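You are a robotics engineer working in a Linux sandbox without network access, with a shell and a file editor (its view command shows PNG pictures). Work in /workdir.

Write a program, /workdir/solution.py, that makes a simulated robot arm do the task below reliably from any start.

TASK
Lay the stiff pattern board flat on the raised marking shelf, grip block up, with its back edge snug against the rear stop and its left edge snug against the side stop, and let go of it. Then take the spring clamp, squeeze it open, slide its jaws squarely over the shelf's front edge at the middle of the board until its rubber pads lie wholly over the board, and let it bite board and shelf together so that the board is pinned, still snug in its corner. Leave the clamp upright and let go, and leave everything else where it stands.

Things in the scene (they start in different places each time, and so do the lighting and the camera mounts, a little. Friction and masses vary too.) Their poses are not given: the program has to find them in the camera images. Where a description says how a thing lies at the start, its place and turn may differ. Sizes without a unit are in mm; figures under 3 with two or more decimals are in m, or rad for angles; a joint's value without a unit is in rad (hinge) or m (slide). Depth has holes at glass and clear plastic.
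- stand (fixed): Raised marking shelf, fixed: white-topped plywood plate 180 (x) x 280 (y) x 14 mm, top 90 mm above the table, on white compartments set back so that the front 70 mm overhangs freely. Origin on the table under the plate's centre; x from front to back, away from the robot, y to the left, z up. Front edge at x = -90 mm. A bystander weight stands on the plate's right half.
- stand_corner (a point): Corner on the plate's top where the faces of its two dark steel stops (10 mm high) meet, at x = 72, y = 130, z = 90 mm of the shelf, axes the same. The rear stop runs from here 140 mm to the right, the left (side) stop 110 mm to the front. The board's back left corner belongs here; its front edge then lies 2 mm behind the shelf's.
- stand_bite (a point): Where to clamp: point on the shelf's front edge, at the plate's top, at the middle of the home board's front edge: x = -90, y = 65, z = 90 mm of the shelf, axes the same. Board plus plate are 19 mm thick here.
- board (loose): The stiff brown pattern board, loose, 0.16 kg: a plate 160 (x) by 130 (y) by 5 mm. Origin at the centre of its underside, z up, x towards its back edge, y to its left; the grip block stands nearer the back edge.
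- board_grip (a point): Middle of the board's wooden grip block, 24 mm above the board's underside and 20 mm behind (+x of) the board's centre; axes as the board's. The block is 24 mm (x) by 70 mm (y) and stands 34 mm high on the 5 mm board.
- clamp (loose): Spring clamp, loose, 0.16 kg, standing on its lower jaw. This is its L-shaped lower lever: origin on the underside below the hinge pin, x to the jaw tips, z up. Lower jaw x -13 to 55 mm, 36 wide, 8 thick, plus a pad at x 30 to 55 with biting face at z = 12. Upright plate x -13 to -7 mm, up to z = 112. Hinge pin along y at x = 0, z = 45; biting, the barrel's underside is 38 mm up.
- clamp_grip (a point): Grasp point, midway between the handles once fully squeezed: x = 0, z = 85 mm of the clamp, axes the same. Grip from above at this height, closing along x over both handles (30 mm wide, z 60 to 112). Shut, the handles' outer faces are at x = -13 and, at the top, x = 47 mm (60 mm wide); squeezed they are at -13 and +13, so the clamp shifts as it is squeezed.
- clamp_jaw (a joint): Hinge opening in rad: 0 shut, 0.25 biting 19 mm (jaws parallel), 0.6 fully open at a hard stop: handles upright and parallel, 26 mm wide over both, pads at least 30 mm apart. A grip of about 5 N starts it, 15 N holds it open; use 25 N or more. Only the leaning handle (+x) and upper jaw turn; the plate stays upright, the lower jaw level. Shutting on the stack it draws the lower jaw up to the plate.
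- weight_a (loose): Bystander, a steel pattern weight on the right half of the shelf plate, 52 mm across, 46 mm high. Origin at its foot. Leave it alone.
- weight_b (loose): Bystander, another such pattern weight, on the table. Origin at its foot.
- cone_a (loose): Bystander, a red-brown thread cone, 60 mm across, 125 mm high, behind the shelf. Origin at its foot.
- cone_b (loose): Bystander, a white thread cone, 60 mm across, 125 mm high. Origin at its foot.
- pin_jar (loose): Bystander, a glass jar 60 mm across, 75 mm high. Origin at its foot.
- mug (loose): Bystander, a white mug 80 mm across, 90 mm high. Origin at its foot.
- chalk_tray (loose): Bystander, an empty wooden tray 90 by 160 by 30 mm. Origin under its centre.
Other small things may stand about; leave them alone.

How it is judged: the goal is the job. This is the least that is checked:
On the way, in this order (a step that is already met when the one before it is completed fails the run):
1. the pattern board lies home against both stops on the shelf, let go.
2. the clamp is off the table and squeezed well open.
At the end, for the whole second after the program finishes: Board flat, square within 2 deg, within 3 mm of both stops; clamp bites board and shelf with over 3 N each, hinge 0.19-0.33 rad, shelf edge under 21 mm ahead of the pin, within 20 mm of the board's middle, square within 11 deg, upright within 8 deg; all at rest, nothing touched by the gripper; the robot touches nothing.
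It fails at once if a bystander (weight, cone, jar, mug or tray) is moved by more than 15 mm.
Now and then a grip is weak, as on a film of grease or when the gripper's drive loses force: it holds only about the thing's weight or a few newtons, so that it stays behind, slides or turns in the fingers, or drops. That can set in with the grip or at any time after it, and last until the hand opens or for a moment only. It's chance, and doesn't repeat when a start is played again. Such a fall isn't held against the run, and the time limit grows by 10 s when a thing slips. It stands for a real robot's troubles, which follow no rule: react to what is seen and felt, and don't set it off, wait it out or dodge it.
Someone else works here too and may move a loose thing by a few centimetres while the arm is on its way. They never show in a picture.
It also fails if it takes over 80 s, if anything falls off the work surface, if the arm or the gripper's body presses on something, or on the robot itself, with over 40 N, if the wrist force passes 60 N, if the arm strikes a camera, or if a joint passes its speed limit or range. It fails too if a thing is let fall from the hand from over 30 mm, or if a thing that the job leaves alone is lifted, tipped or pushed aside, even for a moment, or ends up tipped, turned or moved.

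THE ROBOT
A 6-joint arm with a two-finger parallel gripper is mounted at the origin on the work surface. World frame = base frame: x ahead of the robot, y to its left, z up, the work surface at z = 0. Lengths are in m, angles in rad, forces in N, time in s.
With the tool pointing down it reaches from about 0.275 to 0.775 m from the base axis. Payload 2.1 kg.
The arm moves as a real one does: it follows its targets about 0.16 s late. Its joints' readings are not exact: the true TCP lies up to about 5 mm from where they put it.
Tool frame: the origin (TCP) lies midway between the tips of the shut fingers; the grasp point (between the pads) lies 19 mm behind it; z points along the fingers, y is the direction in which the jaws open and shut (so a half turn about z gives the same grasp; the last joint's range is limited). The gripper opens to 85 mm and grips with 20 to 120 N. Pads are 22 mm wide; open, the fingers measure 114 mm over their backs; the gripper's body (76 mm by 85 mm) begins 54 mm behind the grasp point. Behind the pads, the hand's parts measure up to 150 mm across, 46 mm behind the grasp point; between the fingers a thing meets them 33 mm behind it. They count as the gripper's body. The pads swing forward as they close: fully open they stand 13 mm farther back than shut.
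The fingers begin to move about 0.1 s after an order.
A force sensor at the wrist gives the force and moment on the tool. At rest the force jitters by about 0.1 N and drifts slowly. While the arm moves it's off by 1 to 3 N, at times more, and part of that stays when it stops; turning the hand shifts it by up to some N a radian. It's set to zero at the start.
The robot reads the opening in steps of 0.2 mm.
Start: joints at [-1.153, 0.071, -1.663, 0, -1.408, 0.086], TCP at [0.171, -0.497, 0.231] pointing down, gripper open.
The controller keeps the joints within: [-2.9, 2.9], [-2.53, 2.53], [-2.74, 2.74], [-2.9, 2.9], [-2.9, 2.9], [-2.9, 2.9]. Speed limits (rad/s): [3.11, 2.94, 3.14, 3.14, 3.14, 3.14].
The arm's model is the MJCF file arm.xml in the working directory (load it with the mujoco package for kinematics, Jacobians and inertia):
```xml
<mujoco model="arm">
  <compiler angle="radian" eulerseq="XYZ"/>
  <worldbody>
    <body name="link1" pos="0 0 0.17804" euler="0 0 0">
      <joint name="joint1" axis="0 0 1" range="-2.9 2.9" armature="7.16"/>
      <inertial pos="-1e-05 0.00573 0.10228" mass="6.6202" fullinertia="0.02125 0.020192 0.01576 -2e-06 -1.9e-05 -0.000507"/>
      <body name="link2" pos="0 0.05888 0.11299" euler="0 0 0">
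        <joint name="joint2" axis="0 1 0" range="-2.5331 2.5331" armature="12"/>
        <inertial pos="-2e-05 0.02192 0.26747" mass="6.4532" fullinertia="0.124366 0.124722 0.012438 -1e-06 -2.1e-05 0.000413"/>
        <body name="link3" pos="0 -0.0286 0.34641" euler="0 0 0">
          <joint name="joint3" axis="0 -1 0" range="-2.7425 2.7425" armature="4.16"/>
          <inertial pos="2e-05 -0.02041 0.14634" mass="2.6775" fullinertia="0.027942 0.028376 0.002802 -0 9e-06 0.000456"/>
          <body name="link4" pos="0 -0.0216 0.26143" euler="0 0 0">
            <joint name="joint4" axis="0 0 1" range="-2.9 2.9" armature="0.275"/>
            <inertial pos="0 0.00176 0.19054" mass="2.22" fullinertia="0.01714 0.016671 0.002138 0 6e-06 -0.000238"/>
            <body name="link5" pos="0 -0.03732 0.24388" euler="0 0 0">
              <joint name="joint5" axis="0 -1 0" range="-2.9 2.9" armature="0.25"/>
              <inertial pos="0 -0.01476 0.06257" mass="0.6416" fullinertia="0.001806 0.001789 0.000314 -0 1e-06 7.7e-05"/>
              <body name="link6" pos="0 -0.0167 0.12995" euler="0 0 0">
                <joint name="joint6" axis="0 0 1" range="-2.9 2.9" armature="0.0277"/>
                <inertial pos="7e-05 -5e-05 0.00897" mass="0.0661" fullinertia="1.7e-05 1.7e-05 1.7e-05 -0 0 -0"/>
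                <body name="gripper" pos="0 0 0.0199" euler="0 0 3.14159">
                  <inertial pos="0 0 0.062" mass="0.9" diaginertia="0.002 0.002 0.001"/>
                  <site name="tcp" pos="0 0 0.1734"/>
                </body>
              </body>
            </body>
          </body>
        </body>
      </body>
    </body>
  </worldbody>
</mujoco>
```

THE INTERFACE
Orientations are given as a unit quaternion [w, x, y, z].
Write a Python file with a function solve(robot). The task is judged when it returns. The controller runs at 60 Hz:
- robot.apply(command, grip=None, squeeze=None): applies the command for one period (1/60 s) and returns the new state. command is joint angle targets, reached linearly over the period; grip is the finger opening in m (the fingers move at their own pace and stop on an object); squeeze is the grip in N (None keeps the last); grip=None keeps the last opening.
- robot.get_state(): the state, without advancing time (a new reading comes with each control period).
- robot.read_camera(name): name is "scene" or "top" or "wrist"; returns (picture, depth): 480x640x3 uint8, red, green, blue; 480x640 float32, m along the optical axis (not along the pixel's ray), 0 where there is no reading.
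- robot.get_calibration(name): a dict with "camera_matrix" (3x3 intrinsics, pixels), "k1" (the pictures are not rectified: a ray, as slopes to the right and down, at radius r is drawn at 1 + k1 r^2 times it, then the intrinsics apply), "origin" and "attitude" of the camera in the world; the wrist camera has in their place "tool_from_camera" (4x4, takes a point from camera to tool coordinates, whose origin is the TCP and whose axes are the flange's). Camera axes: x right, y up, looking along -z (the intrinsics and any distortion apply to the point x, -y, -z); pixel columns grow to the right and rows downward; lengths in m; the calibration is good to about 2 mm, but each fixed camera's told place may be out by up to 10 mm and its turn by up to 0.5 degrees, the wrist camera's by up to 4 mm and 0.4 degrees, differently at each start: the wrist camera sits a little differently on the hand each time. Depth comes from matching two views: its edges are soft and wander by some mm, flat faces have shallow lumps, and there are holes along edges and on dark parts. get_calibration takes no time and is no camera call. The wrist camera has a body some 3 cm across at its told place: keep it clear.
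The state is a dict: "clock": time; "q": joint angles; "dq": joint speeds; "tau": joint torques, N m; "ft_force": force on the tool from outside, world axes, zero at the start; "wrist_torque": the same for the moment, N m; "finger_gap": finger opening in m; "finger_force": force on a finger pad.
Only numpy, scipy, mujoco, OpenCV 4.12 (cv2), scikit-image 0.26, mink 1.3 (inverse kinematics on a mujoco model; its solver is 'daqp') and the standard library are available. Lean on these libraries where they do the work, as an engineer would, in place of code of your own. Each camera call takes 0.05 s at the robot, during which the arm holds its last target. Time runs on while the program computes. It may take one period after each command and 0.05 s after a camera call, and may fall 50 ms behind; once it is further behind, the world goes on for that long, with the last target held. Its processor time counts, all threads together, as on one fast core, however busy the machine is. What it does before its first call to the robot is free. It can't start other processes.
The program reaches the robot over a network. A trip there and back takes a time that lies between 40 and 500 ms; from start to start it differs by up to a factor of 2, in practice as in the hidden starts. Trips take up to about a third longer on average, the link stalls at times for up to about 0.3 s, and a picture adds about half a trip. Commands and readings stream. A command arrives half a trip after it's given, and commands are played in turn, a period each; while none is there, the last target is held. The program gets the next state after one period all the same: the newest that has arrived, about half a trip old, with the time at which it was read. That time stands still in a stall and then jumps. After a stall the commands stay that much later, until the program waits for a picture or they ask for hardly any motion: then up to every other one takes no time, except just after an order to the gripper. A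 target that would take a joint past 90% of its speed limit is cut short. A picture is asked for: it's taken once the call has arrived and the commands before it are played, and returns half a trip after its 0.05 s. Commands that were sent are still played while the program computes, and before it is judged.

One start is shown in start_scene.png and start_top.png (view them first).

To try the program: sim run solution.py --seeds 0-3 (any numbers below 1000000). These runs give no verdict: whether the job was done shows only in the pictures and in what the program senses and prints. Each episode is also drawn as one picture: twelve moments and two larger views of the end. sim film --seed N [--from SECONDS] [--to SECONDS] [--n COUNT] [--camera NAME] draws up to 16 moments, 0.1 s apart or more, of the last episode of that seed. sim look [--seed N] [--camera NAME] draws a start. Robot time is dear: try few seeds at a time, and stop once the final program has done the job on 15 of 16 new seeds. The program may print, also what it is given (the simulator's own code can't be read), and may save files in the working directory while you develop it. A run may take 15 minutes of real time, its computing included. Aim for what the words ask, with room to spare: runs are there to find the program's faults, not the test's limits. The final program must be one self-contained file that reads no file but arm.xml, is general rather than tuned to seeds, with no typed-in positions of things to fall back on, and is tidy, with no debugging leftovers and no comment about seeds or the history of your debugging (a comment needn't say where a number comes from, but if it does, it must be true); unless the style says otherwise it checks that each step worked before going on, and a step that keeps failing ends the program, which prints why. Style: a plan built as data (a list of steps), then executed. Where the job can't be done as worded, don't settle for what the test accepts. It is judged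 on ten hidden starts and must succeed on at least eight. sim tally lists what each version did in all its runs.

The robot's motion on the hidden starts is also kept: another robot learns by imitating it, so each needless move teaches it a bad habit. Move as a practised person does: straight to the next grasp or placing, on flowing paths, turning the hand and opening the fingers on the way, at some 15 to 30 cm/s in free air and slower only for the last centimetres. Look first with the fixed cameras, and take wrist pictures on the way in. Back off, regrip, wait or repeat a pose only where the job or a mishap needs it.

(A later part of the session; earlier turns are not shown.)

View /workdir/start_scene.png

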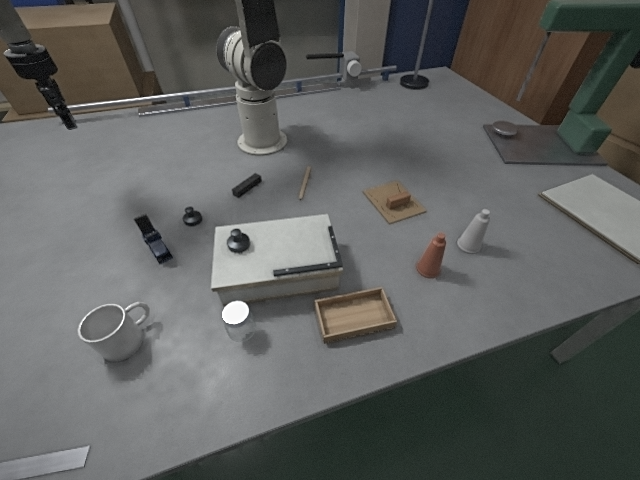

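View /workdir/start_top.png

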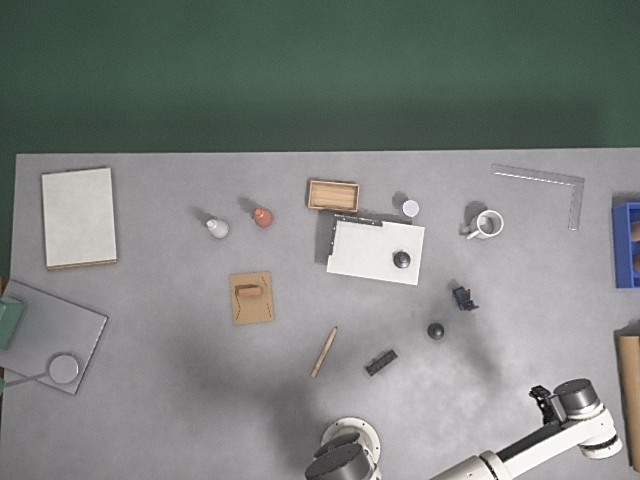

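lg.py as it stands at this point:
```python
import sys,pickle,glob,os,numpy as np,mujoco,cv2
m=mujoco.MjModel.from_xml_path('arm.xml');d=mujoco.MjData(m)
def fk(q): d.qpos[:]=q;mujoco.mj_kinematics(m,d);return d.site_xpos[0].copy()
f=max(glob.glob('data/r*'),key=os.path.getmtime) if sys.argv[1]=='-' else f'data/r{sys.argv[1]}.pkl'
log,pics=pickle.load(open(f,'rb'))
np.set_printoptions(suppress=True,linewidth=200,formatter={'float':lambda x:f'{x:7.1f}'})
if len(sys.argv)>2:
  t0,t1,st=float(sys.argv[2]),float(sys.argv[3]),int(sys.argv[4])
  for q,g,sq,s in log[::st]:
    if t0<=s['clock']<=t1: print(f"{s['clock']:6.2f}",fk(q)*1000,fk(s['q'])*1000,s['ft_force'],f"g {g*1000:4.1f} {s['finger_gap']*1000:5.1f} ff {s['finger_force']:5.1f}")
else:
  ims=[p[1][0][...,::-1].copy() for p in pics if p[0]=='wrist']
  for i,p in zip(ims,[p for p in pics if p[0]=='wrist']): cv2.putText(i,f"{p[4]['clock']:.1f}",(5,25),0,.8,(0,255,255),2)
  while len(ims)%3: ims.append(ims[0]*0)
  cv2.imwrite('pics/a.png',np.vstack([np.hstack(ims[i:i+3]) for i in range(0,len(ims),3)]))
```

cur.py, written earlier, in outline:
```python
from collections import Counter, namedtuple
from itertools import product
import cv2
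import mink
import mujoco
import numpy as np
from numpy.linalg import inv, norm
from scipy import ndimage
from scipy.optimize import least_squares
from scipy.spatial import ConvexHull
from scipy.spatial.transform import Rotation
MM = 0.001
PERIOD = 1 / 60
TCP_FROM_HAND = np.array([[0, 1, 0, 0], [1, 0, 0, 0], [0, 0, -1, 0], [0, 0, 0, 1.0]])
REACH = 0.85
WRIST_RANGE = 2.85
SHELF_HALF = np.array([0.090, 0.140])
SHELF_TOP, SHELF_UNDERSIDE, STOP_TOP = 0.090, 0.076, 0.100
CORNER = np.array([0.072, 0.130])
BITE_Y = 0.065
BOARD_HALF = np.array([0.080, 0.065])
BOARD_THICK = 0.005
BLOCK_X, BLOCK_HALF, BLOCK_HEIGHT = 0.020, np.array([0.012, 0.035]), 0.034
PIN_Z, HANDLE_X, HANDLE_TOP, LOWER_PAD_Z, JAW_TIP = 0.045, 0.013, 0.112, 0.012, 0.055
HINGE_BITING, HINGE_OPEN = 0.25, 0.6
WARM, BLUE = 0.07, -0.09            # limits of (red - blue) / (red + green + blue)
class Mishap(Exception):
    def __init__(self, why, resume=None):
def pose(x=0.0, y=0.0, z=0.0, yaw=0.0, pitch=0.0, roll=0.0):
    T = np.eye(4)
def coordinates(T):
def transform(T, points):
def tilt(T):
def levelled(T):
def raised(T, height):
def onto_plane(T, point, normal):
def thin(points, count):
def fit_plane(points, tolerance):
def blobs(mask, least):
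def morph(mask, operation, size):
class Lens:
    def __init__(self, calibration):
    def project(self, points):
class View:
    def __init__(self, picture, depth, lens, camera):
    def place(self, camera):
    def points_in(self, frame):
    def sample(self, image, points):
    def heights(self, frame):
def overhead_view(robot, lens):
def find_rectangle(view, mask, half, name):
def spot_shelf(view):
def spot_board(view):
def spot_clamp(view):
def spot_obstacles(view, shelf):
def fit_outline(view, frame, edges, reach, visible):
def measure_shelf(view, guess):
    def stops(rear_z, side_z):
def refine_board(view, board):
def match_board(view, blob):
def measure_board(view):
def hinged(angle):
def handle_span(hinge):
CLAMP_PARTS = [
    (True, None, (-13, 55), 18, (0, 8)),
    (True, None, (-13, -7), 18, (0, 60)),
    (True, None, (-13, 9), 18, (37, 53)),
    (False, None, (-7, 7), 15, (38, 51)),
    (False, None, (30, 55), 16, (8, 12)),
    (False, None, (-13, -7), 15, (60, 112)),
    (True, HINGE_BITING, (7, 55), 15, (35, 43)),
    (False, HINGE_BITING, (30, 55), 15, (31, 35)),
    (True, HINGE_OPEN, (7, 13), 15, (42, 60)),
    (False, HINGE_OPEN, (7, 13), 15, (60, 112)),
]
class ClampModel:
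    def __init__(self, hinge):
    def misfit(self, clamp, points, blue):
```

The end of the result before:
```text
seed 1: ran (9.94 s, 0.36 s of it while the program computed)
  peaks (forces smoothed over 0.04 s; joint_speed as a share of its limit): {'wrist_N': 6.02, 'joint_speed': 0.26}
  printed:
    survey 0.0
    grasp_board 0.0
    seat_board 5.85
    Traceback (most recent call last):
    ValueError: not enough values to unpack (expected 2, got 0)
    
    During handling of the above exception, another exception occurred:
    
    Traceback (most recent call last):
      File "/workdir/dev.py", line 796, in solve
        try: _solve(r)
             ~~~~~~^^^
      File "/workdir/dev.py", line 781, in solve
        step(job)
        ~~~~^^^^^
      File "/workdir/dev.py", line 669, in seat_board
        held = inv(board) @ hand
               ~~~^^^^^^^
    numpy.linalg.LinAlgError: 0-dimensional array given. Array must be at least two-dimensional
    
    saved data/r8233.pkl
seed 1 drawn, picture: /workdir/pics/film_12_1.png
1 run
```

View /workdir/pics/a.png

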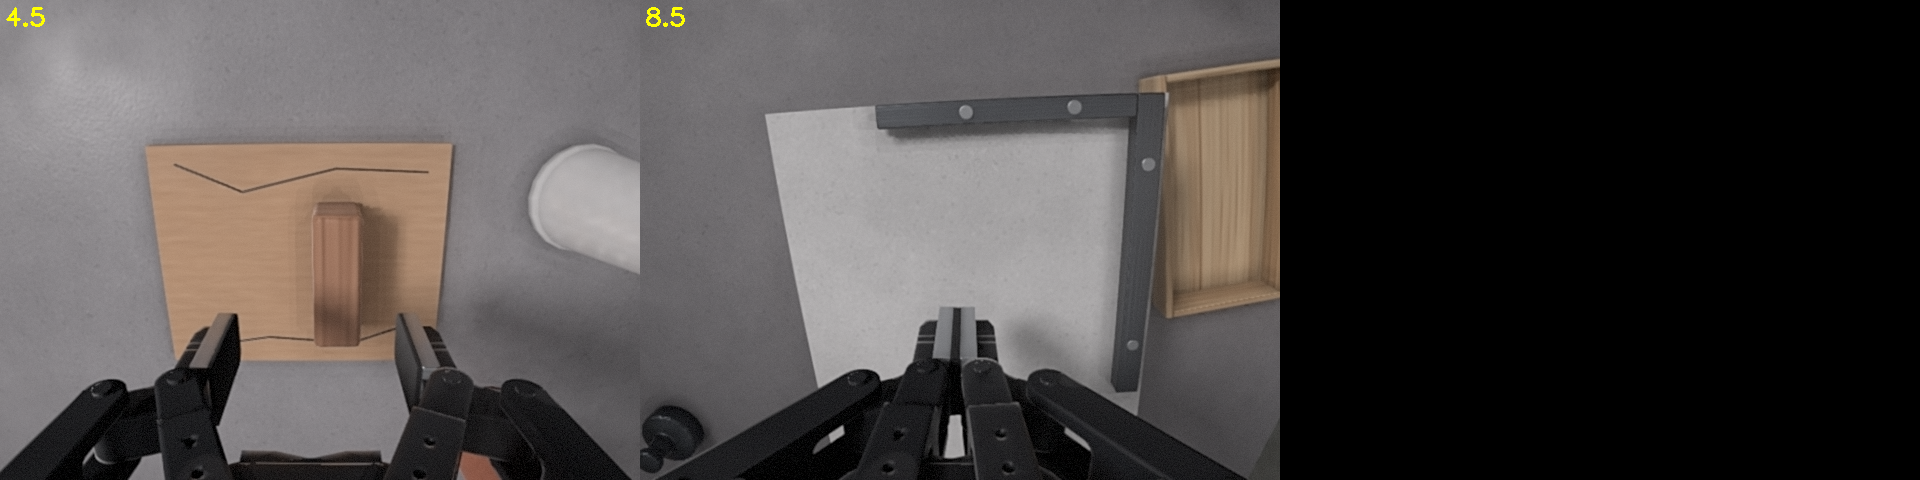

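```bash
cd /workdir; python lg.py - 5.5 7.2 4; sim run dev.py --seeds 1; python lg.py - 13.5 26 5; python lg.py -
```

View /workdir/pics/a.png

```text
  5.53 [  590.2   382.0    17.5] [  589.8   381.6    19.2] [   -0.2     0.9    -0.2] g  0.0  59.9 ff   0.0
  5.60 [  590.2   382.0    17.5] [  589.9   381.7    17.9] [   -0.5     1.1    -0.3] g  0.0  59.4 ff   0.0
  5.66 [  590.2   382.0    17.5] [  590.2   381.9    17.9] [   -0.5     0.9     0.1] g  0.0  51.8 ff   0.0
  5.71 [  590.2   382.0    17.5] [  590.3   382.0    17.9] [   -0.5     0.9    -0.0] g  0.0  44.3 ff   0.0
  5.78 [  590.2   382.0    17.5] [  590.4   382.1    17.9] [   -0.6     1.0     0.0] g  0.0  34.2 ff   0.0
  5.87 [  590.2   382.0    17.5] [  590.5   382.1    18.0] [   -0.9     2.4     7.9] g  0.0  23.2 ff  41.9
  5.93 [  590.2   382.0    17.7] [  590.5   382.1    18.0] [   -1.1     1.2     5.2] g  0.0  23.2 ff  41.4
  6.00 [  590.2   382.0    19.2] [  590.5   382.1    18.0] [   -1.3     1.2     5.1] g  0.0  23.2 ff  41.4
  6.06 [  590.2   382.0    23.8] [  590.5   382.1    18.0] [   -0.4     0.9     2.4] g  0.0  23.2 ff  41.1
  6.12 [  590.2   382.0    32.2] [  590.5   382.1    17.9] [   -0.7     1.1    -0.2] g  0.0  23.7 ff  19.8
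  6.19 [  590.2   381.9    43.6] [  590.2   381.9    18.1] [   -0.1     1.3    -1.4] g  0.0  23.7 ff  14.3
  6.26 [  590.2   381.7    57.4] [  589.4   381.3    20.1] [   -0.2     1.2    -1.6] g  0.0  23.7 ff  13.4
  6.33 [  590.4   380.2    73.0] [  588.9   380.9    26.8] [   -0.5     0.8    -2.3] g  0.0  23.7 ff  10.8
  6.40 [  590.9   376.5    89.9] [  589.3   381.2    36.8] [   -0.9     1.5    -0.4] g  0.0  23.7 ff   6.5
  6.46 [  591.8   370.5   107.1] [  590.0   381.8    46.7] [   -0.2     1.0    -0.8] g  0.0  17.9 ff   0.0
  6.53 [  592.8   363.1   124.1] [  590.1   381.3    60.8] [   -0.4     1.3    -0.6] g  0.0   5.8 ff   0.0
  6.60 [  594.0   354.9   140.6] [  590.3   379.4    75.5] [   -0.6     1.4    -1.0] g  0.0   0.2 ff   0.0
  6.67 [  595.3   345.2   155.3] [  590.9   375.6    91.8] [   -0.9     0.8     0.1] g  0.0   0.0 ff   0.0
  6.73 [  597.0   332.8   165.8] [  591.9   370.0   108.9] [   -0.8     0.2     0.6] g  0.0   0.0 ff   0.0
  6.79 [  599.1   317.4   171.2] [  592.9   363.8   123.8] [   -1.0     1.2    -0.7] g  0.0   0.0 ff   0.0
  6.87 [  601.6   299.8   172.8] [  594.5   354.5   142.1] [    0.1     1.8     0.3] g  0.0   0.0 ff   0.0
  6.93 [  604.1   281.4   173.0] [  596.4   344.6   156.2] [   -1.5     1.7     0.8] g  0.0   0.0 ff   0.0
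  7.00 [  606.7   262.9   173.0] [  598.7   332.2   166.4] [   -0.7     1.4     0.9] g  0.0   0.0 ff   0.0
  7.05 [  609.3   244.5   173.0] [  600.3   321.0   170.9] [    0.0     1.6     0.5] g  0.0   0.0 ff   0.0
  7.13 [  611.8   226.0   173.0] [  602.8   299.5   174.3] [   -1.0     2.1     1.0] g  0.0   0.0 ff   0.0
  7.18 [  614.4   207.5   172.9] [  604.4   285.8   174.9] [   -1.2     1.5    -0.4] g  0.0   0.0 ff   0.0
seed 1: ran (23.74 s, 0.68 s of it while the program computed)
  peaks (forces smoothed over 0.04 s; joint_speed as a share of its limit): {'wrist_N': 11.06, 'joint_speed': 0.26}
  printed:
    survey 0.0
    grasp_board 0.0
    seat_board 5.7833
    held [ 0.022   0.0019  0.0141  0.0027 -0.0004  0.001 ] shelf [ 0.6569 -0.0253  0.0031  0.2066 -0.0019 -0.0034]
    seat force [-6.1 -2.   3.6]
    check_board 10.375
    board off [-0.0004  0.0014  0.0001  0.0212  0.0001  0.0005]
    grasp_clamp 11.3167
      misfit 0.74 0.0
    clamp gap 0.02534
    set_clamp 15.9
    shelf [-0.0032  0.0017 -0.0002  0.0149 -0.0018 -0.    ]
      misfit 0.68 0.607
    held [ 0.0006 -0.0025  0.0794  0.0079 -0.0005  0.0143]
    check_clamp 21.025
      misfit 0.77 0.257
    clamp off [-0.0074  0.001  -0.0002  0.0154  0.0104  0.0125]
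    board off [-0.0016  0.0017  0.      0.0174 -0.0013 -0.0004]
    saved data/r8937.pkl
seed 1 drawn, picture: /workdir/pics/film_13_1.png
1 run
 13.69 [  424.0  -293.9   149.8] [  424.6  -293.0   150.4] [   -0.2     1.0    -0.0] g 82.0  82.0 ff   0.0
 13.78 [  423.3  -294.6   147.8] [  424.6  -293.1   150.4] [   -0.2     1.1    -0.1] g 82.0  82.0 ff   0.0
 13.87 [  421.6  -296.5   142.7] [  424.5  -293.2   150.3] [   -0.1     1.1     0.2] g 82.0  82.0 ff   0.0
 13.95 [  419.4  -299.0   136.2] [  423.6  -293.5   149.4] [   -0.8     1.3    -0.0] g 82.0  82.0 ff   0.0
 14.03 [  417.2  -301.4   129.6] [  422.4  -295.1   148.0] [   -0.8     0.8     0.4] g 82.0  82.0 ff   0.0
 14.11 [  415.0  -303.8   122.9] [  421.3  -296.9   143.8] [   -0.2     0.8     0.6] g 82.0  82.0 ff   0.0
 14.19 [  412.7  -305.6   115.6] [  419.5  -298.7   137.5] [    0.5     0.6     1.4] g 82.0  82.0 ff   0.0
 14.28 [  409.9  -306.0   106.9] [  417.3  -301.1   129.8] [   -0.5     0.9     0.6] g 82.0  82.0 ff   0.0
 14.37 [  407.0  -305.7    97.4] [  415.4  -303.3   122.2] [   -0.1     0.7     0.6] g 82.0  82.0 ff   0.0
 14.45 [  404.1  -305.4    87.8] [  413.3  -304.8   113.9] [   -0.4     1.3    -0.0] g 82.0  82.0 ff   0.0
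 14.53 [  401.2  -305.1    78.4] [  410.3  -305.1   105.1] [   -0.3     1.1    -0.5] g 82.0  82.0 ff   0.0
 14.62 [  399.0  -304.8    71.3] [  407.8  -305.1    97.5] [    0.0     1.1     0.1] g 82.0  82.0 ff   0.0
 14.70 [  398.2  -304.7    68.6] [  405.0  -305.2    89.6] [    0.2     0.8     0.2] g 82.0  82.0 ff   0.0
 14.78 [  398.1  -304.7    68.4] [  402.4  -305.0    82.0] [    0.3     0.8    -0.2] g 82.0  82.0 ff   0.0
 14.87 [  398.1  -304.7    68.4] [  399.6  -304.7    74.1] [   -0.4     0.7    -0.0] g 62.4  82.0 ff   0.0
 14.95 [  398.1  -304.7    68.4] [  398.4  -304.6    70.4] [   -0.5     0.7    -0.3] g 62.4  82.0 ff   0.0
 15.03 [  398.1  -304.7    69.6] [  398.3  -304.8    69.4] [   -0.1     0.5    -0.0] g 62.4  77.5 ff   0.0
 15.12 [  397.9  -304.7    72.8] [  398.5  -304.9    69.1] [    0.5     0.9     0.6] g 60.6  64.8 ff   0.4
 15.19 [  397.4  -304.6    77.5] [  398.5  -305.1    69.3] [    0.6     2.0     9.7] g 56.3  62.6 ff   6.9
 15.26 [  396.4  -304.5    82.6] [  398.4  -305.1    69.5] [    0.6     1.8     7.5] g 50.2  62.3 ff   6.0
 15.37 [  395.0  -304.4    87.3] [  397.9  -304.7    71.6] [    0.5     0.3    -2.3] g 43.0  59.0 ff   4.6
 15.44 [  393.6  -304.2    91.0] [  397.2  -304.4    74.9] [   -0.2     0.7    -1.7] g 35.8  54.7 ff   5.1
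 15.53 [  392.5  -304.1    93.3] [  396.2  -304.3    80.2] [   -0.6     1.2    -1.7] g 29.6  48.1 ff   5.9
 15.62 [  392.0  -304.0    94.3] [  394.9  -304.4    86.2] [   -0.3     0.7    -2.1] g 25.5  40.0 ff   7.0
 15.70 [  392.0  -304.0    94.3] [  393.3  -304.6    90.8] [   -0.8     0.4    -2.3] g 24.0  33.1 ff   7.8
 15.78 [  392.0  -304.0    94.3] [  392.7  -304.9    93.5] [   -0.1     0.7    -2.1] g  0.0  30.6 ff   8.1
 15.87 [  392.0  -304.0    94.3] [  392.1  -304.5    94.1] [   -0.2     0.8    -1.9] g  0.0  26.2 ff  10.2
 15.95 [  392.0  -304.0    94.3] [  391.8  -304.3    94.2] [   -0.4     0.8    -1.6] g  0.0  25.0 ff  34.5
 16.03 [  392.0  -304.0    95.4] [  391.9  -304.1    93.8] [   -0.5     0.7    -1.7] g  0.0  25.0 ff  34.5
 16.11 [  392.0  -304.0   100.8] [  392.0  -303.9    93.5] [   -0.4     0.5    -1.7] g  0.0  25.0 ff  34.5
 16.20 [  392.0  -304.0   113.0] [  391.9  -303.8    93.5] [   -0.5     0.8    -1.7] g  0.0  25.0 ff  34.5
 16.27 [  392.4  -302.5   129.3] [  392.1  -303.9    94.0] [    0.0     0.8    -1.9] g  0.0  25.0 ff  34.5
 16.36 [  394.4  -295.4   142.2] [  391.2  -303.4    96.4] [   -0.6     1.0    -2.7] g  0.0  25.0 ff  34.5
 16.45 [  398.6  -280.9   147.9] [  390.9  -303.3   105.3] [   -0.3     1.2    -2.9] g  0.0  25.0 ff  34.5
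 16.53 [  404.0  -261.7   148.8] [  391.6  -303.2   119.3] [   -0.9     0.4    -2.2] g  0.0  25.0 ff  34.5
 16.62 [  409.7  -241.7   148.8] [  393.4  -299.9   133.6] [   -0.1    -0.4    -1.0] g  0.0  25.0 ff  34.5
 16.70 [  415.3  -221.6   148.8] [  396.9  -290.2   143.7] [   -0.5    -0.1    -1.0] g  0.0  25.0 ff  34.5
 16.77 [  421.0  -201.6   148.8] [  401.3  -276.0   148.1] [   -0.3     0.1    -1.1] g  0.0  25.0 ff  34.5
 16.87 [  426.7  -181.6   148.8] [  407.1  -255.1   149.6] [   -0.3     0.6    -2.2] g  0.0  25.0 ff  34.5
 16.95 [  432.4  -161.5   148.7] [  412.7  -235.1   149.9] [   -0.4     0.6    -0.6] g  0.0  25.0 ff  34.5
 17.01 [  438.1  -141.5   148.4] [  416.7  -221.1   150.1] [   -0.1     0.5    -1.3] g  0.0  25.0 ff  34.5
 17.11 [  443.7  -121.4   147.9] [  423.6  -197.0   150.2] [   -0.4     0.8    -1.7] g  0.0  25.0 ff  34.5
 17.19 [  449.4  -101.4   147.2] [  429.2  -176.9   150.1] [   -0.3     1.4    -2.5] g  0.0  25.0 ff  34.5
 17.28 [  455.1   -81.4   146.6] [  435.5  -154.8   150.0] [   -0.1     0.2    -2.0] g  0.0  25.0 ff  34.5
 17.37 [  460.8   -61.3   145.9] [  440.9  -134.7   149.6] [   -0.6     0.0    -2.5] g  0.0  25.0 ff  34.5
 17.43 [  466.5   -41.3   145.2] [  445.4  -118.7   149.3] [   -0.7     0.5    -1.9] g  0.0  25.0 ff  34.5
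 17.52 [  472.0   -21.7   144.6] [  450.6   -98.6   148.6] [    0.0     1.1    -1.9] g  0.0  25.0 ff  34.5
 17.61 [  476.6    -5.4   144.0] [  456.6   -76.5   147.7] [   -1.3     0.8    -1.6] g  0.0  25.0 ff  34.5
 17.70 [  479.2     3.7   143.7] [  462.9   -54.5   147.0] [   -0.0     1.7    -2.0] g  0.0  25.0 ff  34.5
 17.78 [  480.0     6.4   143.6] [  468.5   -34.7   146.4] [   -0.3     0.9    -1.7] g  0.0  25.0 ff  34.5
 17.86 [  480.0     6.5   143.6] [  473.0   -18.3   145.7] [    0.8     1.5    -1.0] g  0.0  25.0 ff  34.5
 17.95 [  480.0     6.5   143.6] [  476.9    -3.2   144.9] [   -0.1     1.9    -2.0] g  0.0  25.0 ff  34.5
 18.02 [  480.0     6.5   143.6] [  478.6     3.2   144.4] [   -0.1     1.7    -1.8] g  0.0  25.0 ff  34.5
 18.38 [  480.1     6.5   143.6] [  480.0     5.8   143.9] [   -0.4     0.5    -1.4] g  0.0  25.0 ff  34.5
 18.45 [  481.2     6.5   143.5] [  480.0     6.0   143.8] [   -0.6     0.7    -1.5] g  0.0  25.0 ff  34.5
 18.54 [  484.6     6.2   143.3] [  480.0     6.2   143.7] [   -0.6     0.7    -1.5] g  0.0  25.0 ff  34.5
 18.62 [  489.1     6.0   142.9] [  480.5     6.3   143.7] [   -0.8     0.5    -1.7] g  0.0  25.0 ff  34.5
 18.71 [  492.5     6.1   142.8] [  482.3     6.7   143.8] [   -0.7     0.4    -1.6] g  0.0  25.0 ff  34.5
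 18.78 [  494.8     6.5   142.7] [  485.2     6.7   143.6] [   -1.0     1.2    -1.3] g  0.0  25.0 ff  34.5
 18.87 [  496.8     6.9   142.7] [  488.6     6.3   143.0] [   -0.5     0.7    -1.2] g  0.0  25.0 ff  34.5
 18.96 [  498.9     7.3   142.7] [  491.8     6.1   142.5] [   -0.3     0.6    -1.7] g  0.0  25.0 ff  34.5
 19.03 [  500.9     7.7   142.7] [  494.0     6.3   142.3] [   -0.7     0.7    -1.6] g  0.0  25.0 ff  34.5
 19.12 [  503.0     8.2   142.7] [  496.5     6.7   142.5] [   -0.7     0.5    -1.9] g  0.0  25.0 ff  34.5
 19.21 [  505.6     8.7   142.7] [  498.7     7.0   142.8] [   -0.6     0.7    -1.6] g  0.0  25.0 ff  34.5
 19.29 [  509.6     9.5   142.8] [  500.9     7.3   142.8] [   -0.2     0.8    -1.9] g  0.0  25.0 ff  34.5
 19.38 [  514.4    10.5   142.8] [  503.0     7.8   142.8] [   -0.6     0.6    -1.6] g  0.0  25.0 ff  34.5
 19.45 [  519.3    11.5   142.8] [  505.4     8.4   142.9] [   -0.7     0.4    -1.5] g  0.0  25.0 ff  34.5
 19.53 [  524.2    12.5   142.8] [  509.1     9.3   143.0] [   -0.6     0.4    -1.7] g  0.0  25.0 ff  34.5
 19.61 [  528.8    13.5   142.9] [  513.1    10.2   143.0] [   -0.8     0.7    -1.5] g  0.0  25.0 ff  34.5
 19.70 [  532.7    14.3   143.5] [  518.3    11.3   142.7] [   -1.0     0.4    -1.4] g  0.0  25.0 ff  34.5
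 19.79 [  535.9    14.9   144.4] [  523.5    12.4   142.6] [   -0.1     0.4    -1.7] g  0.0  25.0 ff  34.5
 19.88 [  538.7    15.5   145.3] [  528.0    13.3   142.7] [   -0.3     0.8    -1.8] g  0.0  25.0 ff  34.5
 19.96 [  540.2    15.8   145.7] [  531.9    14.1   143.2] [   -0.5     0.9    -1.6] g  0.0  25.0 ff  34.5
 20.03 [  540.5    15.9   145.8] [  534.9    14.7   144.0] [   -0.7     0.8    -1.7] g  0.0  25.0 ff  34.5
 20.12 [  540.6    15.9   145.8] [  538.1    15.4   145.0] [   -0.6     1.1    -1.5] g 26.0  25.0 ff  34.5
 20.19 [  541.1    16.0   145.4] [  539.4    15.7   145.4] [   -0.5     1.0    -1.5] g 26.4  25.0 ff  34.5
 20.29 [  542.0    16.2   144.6] [  540.1    15.8   145.7] [   -1.1     0.8    -1.6] g 28.9  25.5 ff  22.3
 20.37 [  543.1    16.4   143.3] [  540.2    16.0   146.1] [   -0.8     0.6    -1.7] g 33.1  26.1 ff  10.0
 20.45 [  544.2    16.6   141.8] [  540.7    16.3   146.5] [   -0.6     1.2    -4.0] g 38.1  27.0 ff   7.7
 20.54 [  544.9    16.7   140.4] [  542.0    16.4   145.7] [   -0.6     0.9    -0.9] g 43.0  30.6 ff   7.6
 20.62 [  545.3    16.8   139.4] [  543.3    16.7   144.0] [   -1.0     0.1    -1.1] g 46.8  35.3 ff   7.0
 20.71 [  545.4    16.8   139.3] [  544.4    16.9   141.7] [    0.1     0.9    -1.3] g 48.8  40.0 ff   6.6
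 20.79 [  545.4    16.8   139.3] [  545.0    17.1   139.7] [   -1.3     1.6     5.1] g 72.0  44.3 ff   5.6
 20.88 [  545.4    16.8   139.3] [  545.0    17.0   139.0] [   -3.1     1.2     5.9] g 72.0  47.6 ff   3.0
 20.96 [  545.4    16.8   139.3] [  545.9    17.2   138.4] [    0.4     1.2     0.3] g 72.0  48.9 ff   0.3
 21.04 [  545.4    16.8   139.3] [  545.2    17.0   138.7] [   -0.5     0.8     0.3] g 72.0  59.5 ff   0.0
 21.11 [  545.4    16.8   139.6] [  545.2    16.9   139.0] [   -0.4     0.8     0.1] g 72.0  69.1 ff   0.0
 21.20 [  545.9    16.9   142.2] [  545.2    16.9   139.2] [   -0.3     0.9     0.1] g 72.0  72.0 ff   0.0
 21.29 [  547.1    17.1   149.3] [  545.3    16.9   139.3] [   -0.2     0.9     0.1] g 72.0  72.0 ff   0.0
 21.37 [  549.0    17.3   160.3] [  545.2    16.8   139.7] [   -0.3     0.7    -0.2] g 72.0  72.0 ff   0.0
 21.46 [  550.7    17.6   172.5] [  545.5    16.9   142.7] [   -0.7     1.0    -0.3] g 72.0  72.0 ff   0.0
 21.53 [  550.9    17.6   184.5] [  546.6    17.0   148.5] [   -0.9     1.0    -0.3] g 72.0  72.0 ff   0.0
 21.62 [  549.1    17.4   195.8] [  548.9    17.3   159.5] [   -0.5     0.4    -0.5] g 72.0  72.0 ff   0.0
 21.70 [  546.8    17.0   204.3] [  550.8    17.5   169.5] [    0.2     0.8     0.4] g 72.0  72.0 ff   0.0
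 21.77 [  545.6    16.9   208.4] [  551.4    17.6   178.4] [    0.2     0.7     0.1] g 72.0  72.0 ff   0.0
 21.88 [  545.4    16.8   209.3] [  550.2    17.4   193.1] [   -0.1     0.2     0.3] g 72.0  72.0 ff   0.0
 21.96 [  545.4    16.8   209.3] [  547.8    17.3   203.7] [   -0.9     1.0     0.3] g 72.0  72.0 ff   0.0
```

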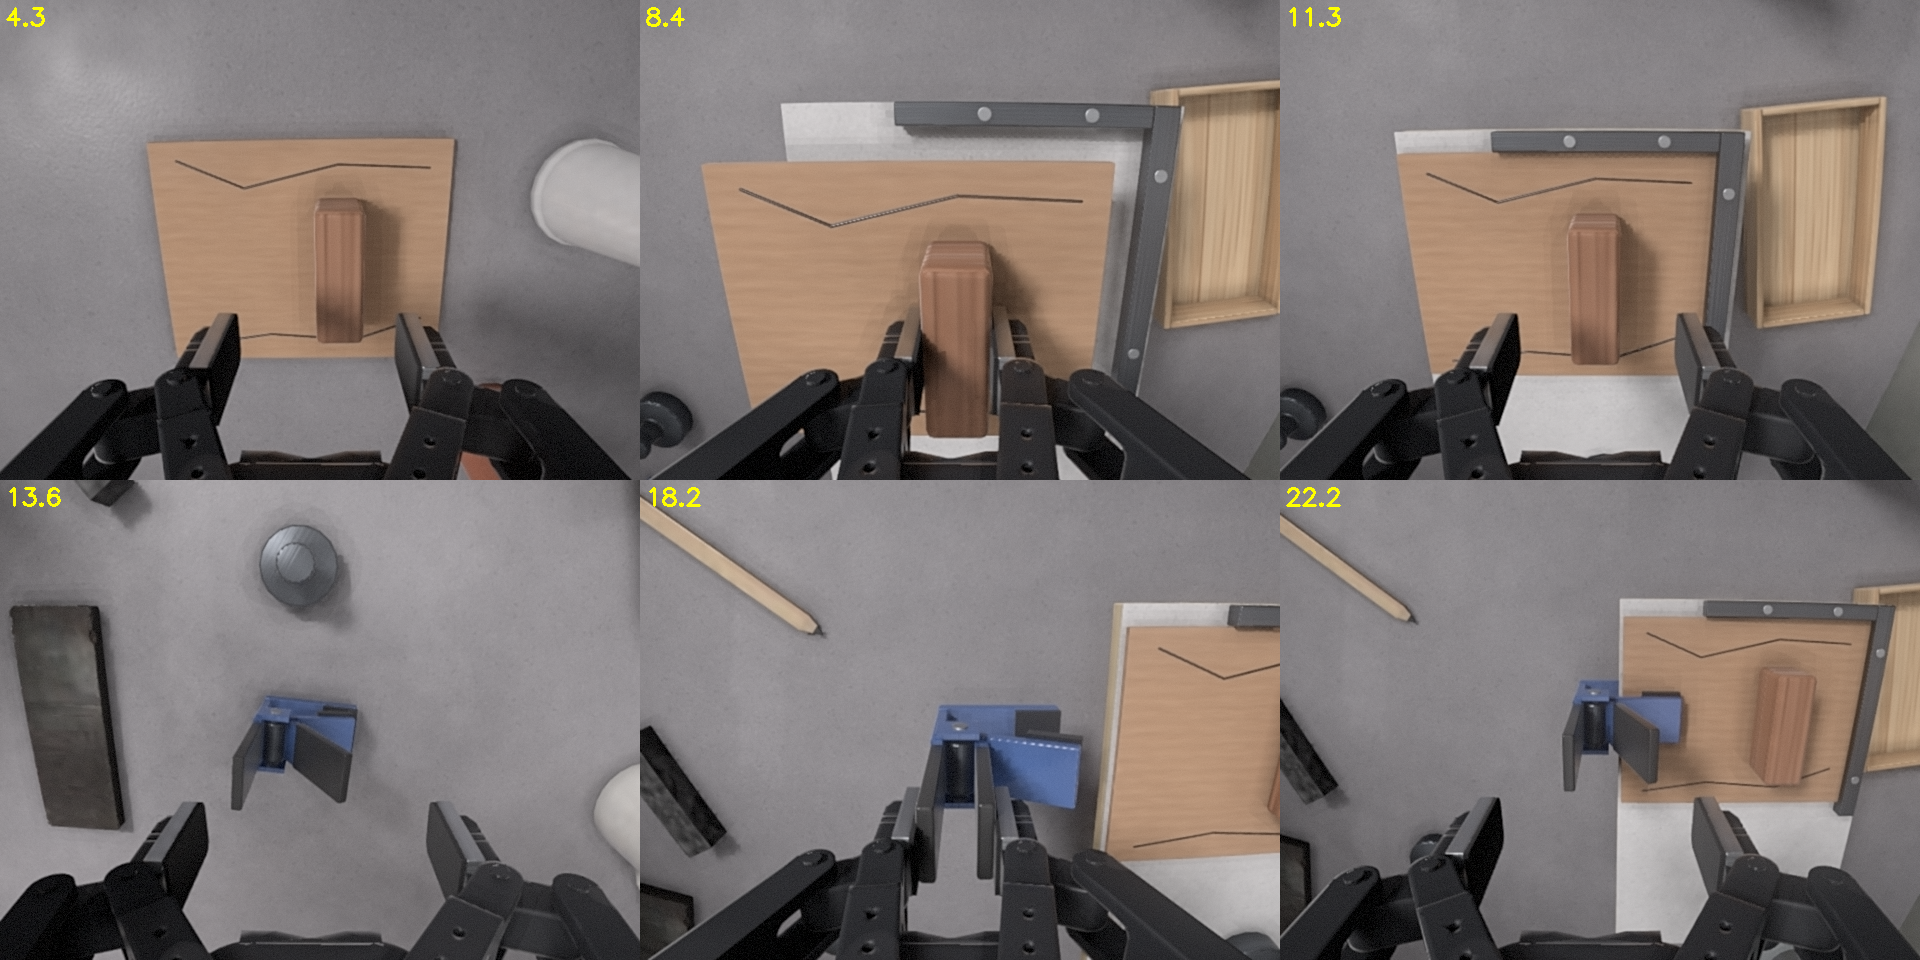

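```bash
cd /workdir; cat p1.py p2.py > cur.py; cat > h.py <<'E'
from cur import *
import cur
import pickle,sys,time
np.set_printoptions(suppress=True,precision=4,linewidth=160)
class Log:
    def __init__(s,n):
        s.log,s.pics=pickle.load(open(f'data/r{n}.pkl','rb')); s.arm=Arm(s,mujoco.MjModel.from_xml_path('arm.xml'))
    def get_state(s): return s.log[0][3]
    def get_calibration(s,n): return s.pics[0][2]
    def read_camera(s,n): return s.pics[0][1]
    def view(s,i):
        n,im,cal,s0,s1,k=s.pics[i]; s.arm.state=s1; H=s.arm.hand()
        return View(*im,Lens(cal),H@TCP_FROM_HAND@cal['tool_from_camera']),H,im[0][...,::-1].copy()
    def top(s): return overhead_view(s,Lens(s.pics[0][2]))
def draw(im,v,T,pts,col=(0,255,0),k=1):
    for u in v.lens.project(transform(inv(v.camera)@T,pts)): cv2.circle(im,tuple((((u+.5)*k-.5)*16).astype(int)),16,col,-1,cv2.LINE_AA,4)
def box(h,z,c=(0,0),n=25):
    P=np.array([(-1,-1),(1,-1),(1,1),(-1,1),(-1,-1)])*h+c
    return np.vstack([np.linspace([*a,z],[*b,z],n) for a,b in zip(P,P[1:])])
def clampwire(h):
    out=[];S=np.array(list(product((-1,1),repeat=3)))
    for T,hf,u in zip(CLAMP.to_part,CLAMP.halves,CLAMP.upper):
        c=transform((hinged(h) if u else np.eye(4))@inv(T),S*hf)
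        for i in range(8):
            for b in (1,2,4):
                if not i&b: out.append(np.linspace(c[i],c[i|b],4))
    return np.vstack(out)
E
cat > t5.py <<'E'
from h import *
L=Log(8937); sh=spot_shelf(L.top()); out=[]
orig=cur.fit_outline
def fo(*a):
    r=orig(*a); print('   ',None if r is None else coordinates(r)); return r
cur.fit_outline=fo
for i in (2,3,5,6):
    v,H,p=L.view(i); p=cv2.resize(p,None,fx=2,fy=2,interpolation=cv2.INTER_CUBIC); print(i)
    sh=measure_shelf(v,sh); draw(p,v,sh,box(SHELF_HALF,.09),k=2); draw(p,v,sh,box(BOARD_HALF,.1,CORNER-BOARD_HALF),(255,0,0),k=2)
    b=measure_board(v)
    if b is not None: draw(p,v,b,box(BOARD_HALF,.005),(0,0,255),k=2)
    out.append(p[160:860,100:1280][:, :1000] if i<4 else p[160:860,280:])
cv2.imwrite('pics/a.png',np.vstack([np.hstack(out[:2]),np.hstack(out[2:])]))
E
python t5.py
```

View /workdir/pics/a.png

```text
2
    [ 0.6561 -0.0252  0.0931  0.2051 -0.0019 -0.0034]
    [ 0.6561 -0.0253  0.0931  0.2049 -0.0019 -0.0034]
    [ 0.6567 -0.025   0.0931  0.2066 -0.0019 -0.0034]
    [ 0.6154  0.0209  0.125   0.2112 -0.0009 -0.0012]
    [ 0.6156  0.0207  0.125   0.2119 -0.0009 -0.0012]
3
    [ 0.6552 -0.0255  0.094   0.2    -0.0001 -0.0033]
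    [ 0.6553 -0.0255  0.094   0.2003 -0.0001 -0.0033]
    [ 0.6552 -0.0264  0.094   0.1872 -0.0002 -0.0033]
    [ 0.6344  0.0371  0.0989  0.208   0.     -0.0029]
    [ 0.6346  0.0373  0.0989  0.2084  0.     -0.0029]
5
    [ 0.6524 -0.025   0.0939  0.2074 -0.0019 -0.0034]
    [ 0.6524 -0.0252  0.0939  0.2075 -0.0019 -0.0034]
    [ 0.6516 -0.0253  0.0939  0.2021 -0.0019 -0.0034]
6
    [ 0.657  -0.0247  0.0935  0.2079 -0.0067 -0.0029]
    [ 0.6571 -0.0248  0.0935  0.2077 -0.0067 -0.0029]
    [ 0.6577 -0.026   0.0935  0.1911 -0.0067 -0.0028]
    [ 0.6354  0.0373  0.0983  0.2084 -0.008  -0.0033]
    [ 0.6355  0.0377  0.0983  0.2085 -0.008  -0.0033]
```

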